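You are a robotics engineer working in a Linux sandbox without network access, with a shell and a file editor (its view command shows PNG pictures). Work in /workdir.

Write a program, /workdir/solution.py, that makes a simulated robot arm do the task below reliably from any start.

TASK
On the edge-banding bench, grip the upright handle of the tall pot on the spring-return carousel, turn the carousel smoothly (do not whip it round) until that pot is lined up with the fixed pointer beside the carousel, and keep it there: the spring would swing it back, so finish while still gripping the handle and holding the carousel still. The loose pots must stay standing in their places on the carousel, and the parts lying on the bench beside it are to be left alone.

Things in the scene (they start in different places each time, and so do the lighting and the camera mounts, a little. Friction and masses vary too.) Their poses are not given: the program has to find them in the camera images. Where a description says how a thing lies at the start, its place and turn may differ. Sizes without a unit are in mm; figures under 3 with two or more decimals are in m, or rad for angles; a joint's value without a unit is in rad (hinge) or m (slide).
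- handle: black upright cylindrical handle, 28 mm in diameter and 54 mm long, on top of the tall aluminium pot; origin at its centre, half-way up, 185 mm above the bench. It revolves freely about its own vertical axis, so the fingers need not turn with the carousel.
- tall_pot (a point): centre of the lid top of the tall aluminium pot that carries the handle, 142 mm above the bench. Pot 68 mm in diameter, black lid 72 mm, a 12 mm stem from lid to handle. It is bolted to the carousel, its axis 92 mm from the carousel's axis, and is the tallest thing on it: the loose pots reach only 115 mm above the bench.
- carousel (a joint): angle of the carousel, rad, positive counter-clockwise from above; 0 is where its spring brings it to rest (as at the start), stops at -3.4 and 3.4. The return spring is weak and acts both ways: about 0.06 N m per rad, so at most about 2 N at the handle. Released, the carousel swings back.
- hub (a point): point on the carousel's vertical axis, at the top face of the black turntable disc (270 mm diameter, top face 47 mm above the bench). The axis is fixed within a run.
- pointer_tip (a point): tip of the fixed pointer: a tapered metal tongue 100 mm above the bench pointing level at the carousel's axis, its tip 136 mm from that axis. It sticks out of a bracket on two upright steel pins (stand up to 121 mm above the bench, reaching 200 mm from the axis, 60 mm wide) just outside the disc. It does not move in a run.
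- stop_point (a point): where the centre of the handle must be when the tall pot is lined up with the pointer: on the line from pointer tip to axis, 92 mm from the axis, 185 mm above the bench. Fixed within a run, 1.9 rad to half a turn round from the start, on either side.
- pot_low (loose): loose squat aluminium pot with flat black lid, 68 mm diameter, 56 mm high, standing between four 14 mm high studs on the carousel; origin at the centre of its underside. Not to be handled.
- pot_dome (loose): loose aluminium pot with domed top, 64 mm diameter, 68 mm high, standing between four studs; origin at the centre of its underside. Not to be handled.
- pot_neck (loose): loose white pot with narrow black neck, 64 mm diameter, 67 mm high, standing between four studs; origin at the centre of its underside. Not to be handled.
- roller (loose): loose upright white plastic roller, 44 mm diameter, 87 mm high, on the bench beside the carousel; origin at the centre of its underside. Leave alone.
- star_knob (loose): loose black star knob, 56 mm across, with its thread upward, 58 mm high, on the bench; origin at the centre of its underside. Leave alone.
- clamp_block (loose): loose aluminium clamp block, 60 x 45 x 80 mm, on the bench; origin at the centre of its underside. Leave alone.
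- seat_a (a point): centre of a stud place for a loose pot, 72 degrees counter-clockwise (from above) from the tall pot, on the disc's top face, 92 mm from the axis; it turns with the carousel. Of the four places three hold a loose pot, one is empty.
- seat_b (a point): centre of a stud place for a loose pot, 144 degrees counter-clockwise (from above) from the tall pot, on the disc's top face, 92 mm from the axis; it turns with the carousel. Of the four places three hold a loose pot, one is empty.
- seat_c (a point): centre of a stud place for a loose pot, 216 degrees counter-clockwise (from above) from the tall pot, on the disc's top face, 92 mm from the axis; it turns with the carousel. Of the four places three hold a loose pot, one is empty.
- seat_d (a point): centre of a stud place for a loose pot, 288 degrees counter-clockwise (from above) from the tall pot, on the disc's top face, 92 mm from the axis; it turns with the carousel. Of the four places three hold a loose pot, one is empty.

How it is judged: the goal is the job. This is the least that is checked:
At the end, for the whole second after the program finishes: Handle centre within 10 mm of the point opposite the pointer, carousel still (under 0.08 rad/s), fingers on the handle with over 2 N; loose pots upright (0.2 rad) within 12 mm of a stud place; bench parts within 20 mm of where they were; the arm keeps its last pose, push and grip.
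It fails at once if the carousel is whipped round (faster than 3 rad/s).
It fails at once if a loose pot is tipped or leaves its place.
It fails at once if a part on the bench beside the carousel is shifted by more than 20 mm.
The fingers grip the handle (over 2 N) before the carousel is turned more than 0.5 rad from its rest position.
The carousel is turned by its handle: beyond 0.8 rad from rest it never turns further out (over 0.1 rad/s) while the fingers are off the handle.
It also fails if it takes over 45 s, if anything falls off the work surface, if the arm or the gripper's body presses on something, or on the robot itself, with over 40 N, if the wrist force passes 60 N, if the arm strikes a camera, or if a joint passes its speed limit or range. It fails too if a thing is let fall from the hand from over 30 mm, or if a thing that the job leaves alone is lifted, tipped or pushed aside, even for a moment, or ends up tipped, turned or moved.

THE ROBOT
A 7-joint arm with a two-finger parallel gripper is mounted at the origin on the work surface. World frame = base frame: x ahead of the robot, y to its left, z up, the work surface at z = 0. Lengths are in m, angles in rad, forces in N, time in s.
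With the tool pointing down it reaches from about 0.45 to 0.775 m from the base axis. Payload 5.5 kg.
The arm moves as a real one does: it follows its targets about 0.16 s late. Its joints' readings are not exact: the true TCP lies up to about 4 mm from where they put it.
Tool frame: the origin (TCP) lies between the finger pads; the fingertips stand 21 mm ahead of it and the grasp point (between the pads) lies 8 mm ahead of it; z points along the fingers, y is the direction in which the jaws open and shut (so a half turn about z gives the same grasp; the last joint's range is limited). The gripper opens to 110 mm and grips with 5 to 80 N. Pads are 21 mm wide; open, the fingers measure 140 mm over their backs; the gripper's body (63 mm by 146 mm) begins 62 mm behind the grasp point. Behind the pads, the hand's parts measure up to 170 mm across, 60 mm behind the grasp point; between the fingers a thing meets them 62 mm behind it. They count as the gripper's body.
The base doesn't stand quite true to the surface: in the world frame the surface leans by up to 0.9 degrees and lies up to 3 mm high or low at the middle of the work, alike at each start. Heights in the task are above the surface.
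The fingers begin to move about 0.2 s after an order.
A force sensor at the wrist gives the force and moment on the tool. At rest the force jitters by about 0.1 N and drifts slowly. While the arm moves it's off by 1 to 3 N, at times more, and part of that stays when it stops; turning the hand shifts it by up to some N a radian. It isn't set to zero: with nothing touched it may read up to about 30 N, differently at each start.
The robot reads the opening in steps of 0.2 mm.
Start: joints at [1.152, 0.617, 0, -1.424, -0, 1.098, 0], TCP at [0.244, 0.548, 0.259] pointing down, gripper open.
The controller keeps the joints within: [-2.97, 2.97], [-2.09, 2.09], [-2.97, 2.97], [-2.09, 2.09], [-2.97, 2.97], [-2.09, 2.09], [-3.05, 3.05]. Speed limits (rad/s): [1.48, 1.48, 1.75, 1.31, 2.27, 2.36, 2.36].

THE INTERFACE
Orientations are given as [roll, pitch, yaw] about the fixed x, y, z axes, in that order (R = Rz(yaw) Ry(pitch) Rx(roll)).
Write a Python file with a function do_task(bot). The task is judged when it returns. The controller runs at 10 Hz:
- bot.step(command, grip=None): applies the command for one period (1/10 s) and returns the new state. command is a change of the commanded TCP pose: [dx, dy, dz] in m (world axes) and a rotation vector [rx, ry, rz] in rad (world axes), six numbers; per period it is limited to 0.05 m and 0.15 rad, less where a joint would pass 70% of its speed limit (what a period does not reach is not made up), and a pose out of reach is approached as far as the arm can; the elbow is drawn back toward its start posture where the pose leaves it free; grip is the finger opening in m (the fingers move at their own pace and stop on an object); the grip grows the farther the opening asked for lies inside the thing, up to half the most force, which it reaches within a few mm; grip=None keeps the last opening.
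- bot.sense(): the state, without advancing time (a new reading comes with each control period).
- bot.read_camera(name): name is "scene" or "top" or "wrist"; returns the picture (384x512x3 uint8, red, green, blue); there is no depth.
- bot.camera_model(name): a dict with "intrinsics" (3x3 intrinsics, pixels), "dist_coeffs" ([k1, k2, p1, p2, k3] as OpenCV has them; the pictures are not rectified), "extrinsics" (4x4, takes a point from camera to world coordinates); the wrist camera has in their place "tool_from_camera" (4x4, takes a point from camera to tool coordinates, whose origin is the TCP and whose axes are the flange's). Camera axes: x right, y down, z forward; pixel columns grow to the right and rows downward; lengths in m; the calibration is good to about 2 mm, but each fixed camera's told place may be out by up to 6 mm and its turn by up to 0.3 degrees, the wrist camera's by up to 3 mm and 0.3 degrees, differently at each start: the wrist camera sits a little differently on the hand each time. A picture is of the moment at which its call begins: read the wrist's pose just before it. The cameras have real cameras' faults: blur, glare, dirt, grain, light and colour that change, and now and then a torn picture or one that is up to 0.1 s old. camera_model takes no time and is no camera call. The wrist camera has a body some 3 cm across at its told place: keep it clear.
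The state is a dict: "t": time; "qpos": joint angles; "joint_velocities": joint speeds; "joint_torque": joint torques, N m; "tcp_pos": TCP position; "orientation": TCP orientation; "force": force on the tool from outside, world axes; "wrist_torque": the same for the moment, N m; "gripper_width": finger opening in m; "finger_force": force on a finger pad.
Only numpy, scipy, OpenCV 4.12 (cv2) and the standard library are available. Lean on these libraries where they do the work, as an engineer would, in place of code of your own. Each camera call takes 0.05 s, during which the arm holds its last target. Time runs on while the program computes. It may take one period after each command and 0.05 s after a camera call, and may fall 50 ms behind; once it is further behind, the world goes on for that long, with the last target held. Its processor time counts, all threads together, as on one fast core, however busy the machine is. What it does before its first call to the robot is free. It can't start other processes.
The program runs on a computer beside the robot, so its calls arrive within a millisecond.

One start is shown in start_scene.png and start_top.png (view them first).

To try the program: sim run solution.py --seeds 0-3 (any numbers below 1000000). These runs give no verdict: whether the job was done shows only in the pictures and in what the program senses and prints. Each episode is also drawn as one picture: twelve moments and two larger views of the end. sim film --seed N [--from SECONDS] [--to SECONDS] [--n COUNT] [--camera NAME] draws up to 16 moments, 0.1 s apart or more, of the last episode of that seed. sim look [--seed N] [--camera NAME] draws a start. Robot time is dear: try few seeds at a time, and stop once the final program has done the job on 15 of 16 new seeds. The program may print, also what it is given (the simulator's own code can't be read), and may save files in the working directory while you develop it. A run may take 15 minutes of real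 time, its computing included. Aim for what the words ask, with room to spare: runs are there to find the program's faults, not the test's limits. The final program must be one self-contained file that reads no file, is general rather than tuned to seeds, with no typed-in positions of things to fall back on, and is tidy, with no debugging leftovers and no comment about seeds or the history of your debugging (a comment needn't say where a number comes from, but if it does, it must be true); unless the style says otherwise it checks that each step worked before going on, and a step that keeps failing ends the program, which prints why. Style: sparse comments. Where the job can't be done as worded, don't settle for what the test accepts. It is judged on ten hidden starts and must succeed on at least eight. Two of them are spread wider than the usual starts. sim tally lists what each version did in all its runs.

View /workdir/start_scene.png

View /workdir/start_top.png

```bash
cd /workdir; ls -la; sim --help; sim run --help; sim look --help; sim film --help; nproc; python3 -V
```

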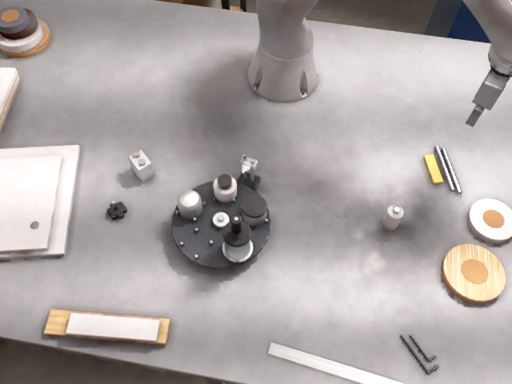

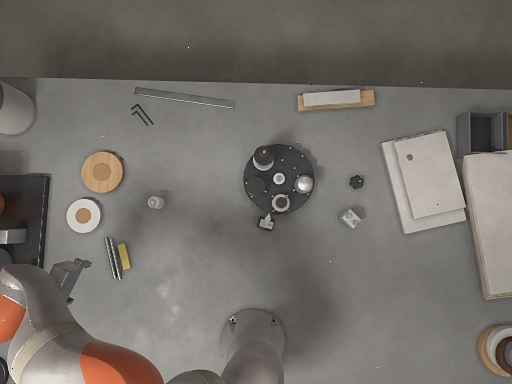

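```text
total 460
drwxr-xr-x  3 agent agent   4096 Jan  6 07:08 .
drwxr-xr-x 23 root  root    4096 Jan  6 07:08 ..
drwxr-xr-x  2 agent agent   4096 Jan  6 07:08 pics
-rw-r--r--  1 agent agent 213075 Jan  1  1970 start_scene.png
-rw-r--r--  1 agent agent 238913 Jan  1  1970 start_top.png
usage: sim [-h] {run,look,film,tally} ...

positional arguments:
  {run,look,film,tally}

options:
  -h, --help            show this help message and exit
usage: sim run [-h] [--seeds SEEDS] [--film] program

positional arguments:
  program

options:
  -h, --help     show this help message and exit
  --seeds SEEDS
  --film
usage: sim look [-h] [--seed SEED] [--camera CAMERA]

options:
  -h, --help       show this help message and exit
  --seed SEED
  --camera CAMERA
usage: sim film [-h] [--seed SEED] [--from START] [--to STOP] [--n N]
                [--camera CAMERA]

options:
  -h, --help       show this help message and exit
  --seed SEED
  --from START
  --to STOP
  --n N
  --camera CAMERA
4
Python 3.13.15
```

```bash
cd /workdir; ls pics; for s in 1 2 3; do sim look --seed $s; done; sim look --seed 1 --camera wrist; ls pics
cat > probe.py <<'E'
import numpy as np, cv2, pickle
def do_task(bot):
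    np.set_printoptions(precision=4,suppress=True)
    for n in ("scene","top","wrist"):
        print(n,bot.camera_model(n))
    print(bot.sense())
E
sim run probe.py --seeds 0
```

```text
picture: /workdir/pics/look_1.png
picture: /workdir/pics/look_2.png
picture: /workdir/pics/look_3.png
picture: /workdir/pics/look_4.png
look_1.png
look_2.png
look_3.png
look_4.png
seed 0: ran (1.3 s)
  peaks (forces smoothed over 0.04 s; joint_speed as a share of its limit): {'wrist_N': 0.04, 'joint_speed': 0.0}
  printed:
    scene {'intrinsics': array([[493.3333,   0.    , 255.5   ],
           [  0.    , 493.3333, 191.5   ],
           [  0.    ,   0.    ,   1.    ]]), 'dist_coeffs': array([0., 0., 0., 0., 0.]), 'extrinsics': array([[-0.1501,  0.859 , -0.4895,  1.1915],
           [ 0.9887,  0.1288, -0.0772,  0.113 ],
           [-0.0033, -0.4956, -0.8686,  1.2564],
           [ 0.    ,  0.    ,  0.    ,  1.    ]])}
    top {'intrinsics': array([[331.6853,   0.    , 255.5   ],
           [  0.    , 331.6853, 191.5   ],
           [  0.    ,   0.    ,   1.    ]]), 'dist_coeffs': array([-0.,  0.,  0.,  0.,  0.]), 'extrinsics': array([[-0.0073, -0.9944,  0.1055,  0.4484],
           [-0.9999,  0.0059, -0.0133,  0.0107],
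           [ 0.0126, -0.1056, -0.9943,  1.2644],
           [ 0.    ,  0.    ,  0.    ,  1.    ]])}
    wrist {'intrinsics': array([[346.208 ,   0.    , 255.5   ],
           [  0.    , 350.0587, 191.5   ],
           [  0.    ,   0.    ,   1.    ]]), 'dist_coeffs': array([-0.0766,  0.06  ,  0.    ,  0.    ,  0.    ]), 'tool_from_camera': array([[ 0.0001,  0.9553,  0.2958, -0.0768],
           [-1.    ,  0.0006, -0.0016,  0.001 ],
           [-0.0017, -0.2958,  0.9553, -0.1164],
           [ 0.    ,  0.    ,  0.    ,  1.    ]])}
    {'t': 0.0, 'qpos': array([ 1.152 ,  0.6173,  0.    , -1.4244, -0.    ,  1.0983,  0.    ]), 'joint_velocities': array([-0.0039, -0.0016, -0.0034, -0.0002,  0.0019,  0.0058,  0.0006]), 'joint_torque': array([ -0.1953, -59.6097,  -0.5274,  24.9566,  -0.6578,  -0.0549,
             0.004 ]), 'tcp_pos': array([0.244 , 0.5481, 0.2585]), 'orientation': array([ 3.1416,  0.0016, -1.9896]), 'force': array([  3.3565,   6.4958, -10.8832]), 'wrist_torque': array([ 0.2846, -0.0343,  0.0647]), 'finger_force': 0.0, 'gripper_width': 0.110584}
1 run
```

View /workdir/pics/look_1.png

View /workdir/pics/look_2.png

View /workdir/pics/look_3.png

View /workdir/pics/look_4.png

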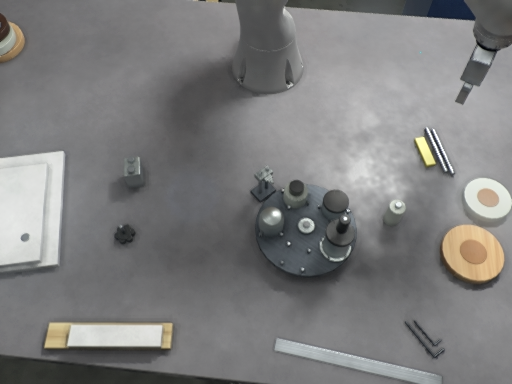

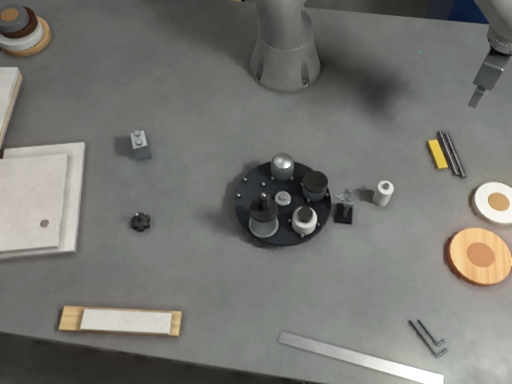

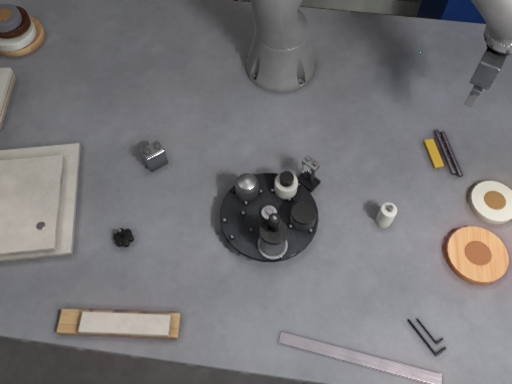

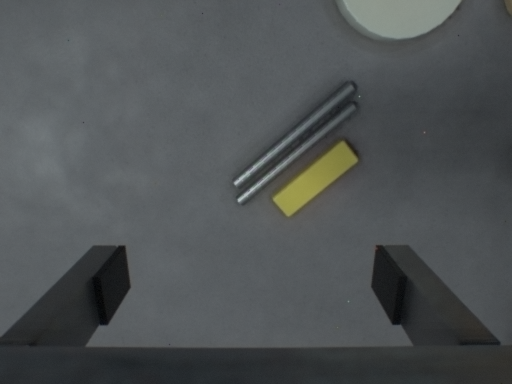

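```bash
cd /workdir; mkdir -p data; cat > collect.py <<'E'
import numpy as np, cv2, pickle, time
from scipy.spatial.transform import Rotation as Rot
def pose(s):
    T=np.eye(4);T[:3,:3]=Rot.from_euler('xyz',s['orientation']).as_matrix();T[:3,3]=s['tcp_pos'];return T
def snap(bot,n):
    m=bot.camera_model(n); s=bot.sense()
    T=pose(s)@m['tool_from_camera'] if n=='wrist' else m['extrinsics']
    return dict(name=n,img=bot.read_camera(n),K=m['intrinsics'],D=m['dist_coeffs'],T=T,s=s)
def proj(v,P):
    Q=(P.reshape(-1,3)-v['T'][:3,3])@v['T'][:3,:3]
    x=Q[:,:2]/Q[:,2:];r=(x**2).sum(1,keepdims=True);D=v['D']
    x=x*(1+D[0]*r+D[1]*r*r)
    return (x*np.diag(v['K'])[:2]+v['K'][:2,2]).reshape(P.shape[:-1]+(2,))
def coarse(vs):
    res=.005;xs=np.arange(.2,1.0,res);ys=np.arange(-.6,.6,res)
    X,Y=np.meshgrid(xs,ys,indexing='ij');tot=0
    k=np.arange(-36,37)*res;r=np.hypot(*np.meshgrid(k,k))
    a=((r>.105)&(r<.133)).astype('f4');b=((r>.142)&(r<.17)).astype('f4')
    for v in vs:
        uv=proj(v,np.dstack([X,Y,X*0+.047])).astype('f4')
        g=np.log(cv2.remap(v['img'].max(2),uv[...,0],uv[...,1],1,borderMode=cv2.BORDER_REPLICATE).astype('f4')+10)
        tot=tot+cv2.filter2D(g,-1,b/b.sum()-a/a.sum())
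    i,j=np.unravel_index(tot.argmax(),tot.shape);print(xs[i],ys[j],tot.max())
    return np.array([xs[i],ys[j]])
def move(bot,p,R,v=.3):
    T=pose(bot.sense());d=p-T[:3,3];w=Rot.from_matrix(R@T[:3,:3].T).as_rotvec()
    n=int(max(np.linalg.norm(d)/v,np.linalg.norm(w)/.8,.4)*15)+1
    u=np.diff((1-np.cos(np.linspace(0,np.pi,n+1)))/2)
    for k in u: bot.step(np.r_[d*k,w*k])
    for k in range(5): s=bot.step(np.zeros(6))
    print(round(s['t'],1),'err',(s['tcp_pos']-p).round(4),Rot.from_matrix(R@pose(s)[:3,:3].T).as_rotvec().round(4),s['qpos'].round(2),s['force'].round(1))
def do_task(bot):
    vs=[snap(bot,'top'),snap(bot,'scene')]
    c=coarse(vs);az=np.arctan2(c[1],c[0])
    R=lambda y:Rot.from_euler('xyz',[np.pi,0,np.pi+y]).as_matrix()
    s=bot.sense()
    move(bot,s['tcp_pos']+[0.04,0,.08],pose(s)[:3,:3])
    for y,off,z in [(1.2,.02,.36),(0,.02,.36),(0,.0,.28),(-1.2,.02,.30)]:
        move(bot,np.r_[c+off*np.array([np.cos(az+y),np.sin(az+y)]),z],R(az+y))
        vs.append(snap(bot,'wrist'))
    pickle.dump(vs,open('data/d_%d_%d.pkl'%(c[0]*1000,c[1]*1000),'wb'))
E
sim run collect.py --seeds 0-2; ls data pics
```

```text
seed 0: ran (13.6 s)
  peaks (forces smoothed over 0.04 s; joint_speed as a share of its limit): {'wrist_N': 1.5, 'joint_speed': 0.34}
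  printed:
    0.6050000000000004 -0.07499999999999951 0.7254567
    1.3 err [-0.  0. -0.] [-0.  0. -0.] [ 1.1   0.59 -0.01 -1.26  0.    1.29 -0.06] [  3.3   6.5 -11. ]
    5.3 err [0. 0. 0.] [0. 0. 0.] [-0.01  0.58 -0.13 -1.23  0.07  1.34 -1.22] [  3.5   6.7 -11. ]
    8.2 err [ 0. -0. -0.] [ 0.     -0.     -0.0001] [-0.02  0.61 -0.18 -1.18  0.11  1.36 -0.07] [  5.4   4.7 -10.9]
    9.4 err [ 0. -0.  0.] [0. 0. 0.] [-0.05  0.62 -0.11 -1.37  0.07  1.16 -0.05] [  5.4   4.4 -10.7]
    12.2 err [-0.  0. -0.] [ 0.     -0.     -0.0001] [-0.04  0.62 -0.19 -1.31  0.12  1.22  1.09] [  4.2   2.  -11. ]
seed 1: ran (12.7 s)
  peaks (forces smoothed over 0.04 s; joint_speed as a share of its limit): {'wrist_N': 1.5, 'joint_speed': 0.33}
  printed:
    0.6250000000000004 0.1550000000000007 0.46089298
    1.3 err [-0.  0. -0.] [-0. -0. -0.] [ 1.1   0.59 -0.01 -1.26  0.    1.29 -0.06] [ 1.  -6.2 -2.7]
    4.4 err [0. 0. 0.] [0. 0. 0.] [ 0.29  0.66 -0.04 -1.08  0.02  1.4  -1.19] [ 1.2 -5.7 -2.8]
    7.2 err [ 0. -0. -0.] [ 0.     -0.     -0.0001] [ 0.32  0.7  -0.15 -1.03  0.09  1.42 -0.05] [-0.5 -6.3 -2.8]
    8.5 err [0. 0. 0.] [-0. -0.  0.] [ 0.29  0.7  -0.09 -1.23  0.06  1.21 -0.04] [-0.3 -6.4 -2.7]
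    11.3 err [-0.  0. -0.] [ 0.     -0.     -0.0001] [ 0.31  0.7  -0.17 -1.18  0.12  1.27  1.1 ] [-1.5 -4.8 -3.1]
seed 2: ran (12.9 s)
  peaks (forces smoothed over 0.04 s; joint_speed as a share of its limit): {'wrist_N': 1.5, 'joint_speed': 0.33}
  printed:
    0.5550000000000004 0.06500000000000061 0.93050206
    1.3 err [-0.  0. -0.] [-0. -0.  0.] [ 1.1   0.59 -0.01 -1.26  0.    1.29 -0.06] [-0.3 -2.5 -9.3]
    4.6 err [0. 0. 0.] [0. 0. 0.] [ 0.22  0.45 -0.1  -1.41  0.05  1.28 -1.2 ] [-0.1 -2.2 -9.2]
    7.5 err [ 0. -0. -0.] [-0.     -0.     -0.0001] [ 0.23  0.49 -0.17 -1.37  0.08  1.29 -0.06] [-1.  -2.7 -9.3]
    8.7 err [0. 0. 0.] [ 0. -0.  0.] [ 0.19  0.51 -0.11 -1.54  0.06  1.09 -0.04] [-0.6 -2.9 -9.2]
    11.6 err [-0.  0. -0.] [ 0.     -0.     -0.0001] [ 0.22  0.51 -0.19 -1.5   0.1   1.15  1.09] [-1.3 -2.3 -9.3]
seed 0 drawn, picture: /workdir/pics/film_4_0.png
seed 1 drawn, picture: /workdir/pics/film_4_1.png
seed 2 drawn, picture: /workdir/pics/film_4_2.png
3 run
data:
d_555_65.pkl
d_605_-74.pkl
d_625_155.pkl

pics:
film_4_0.png
film_4_1.png
film_4_2.png
look_1.png
look_2.png
look_3.png
look_4.png
```

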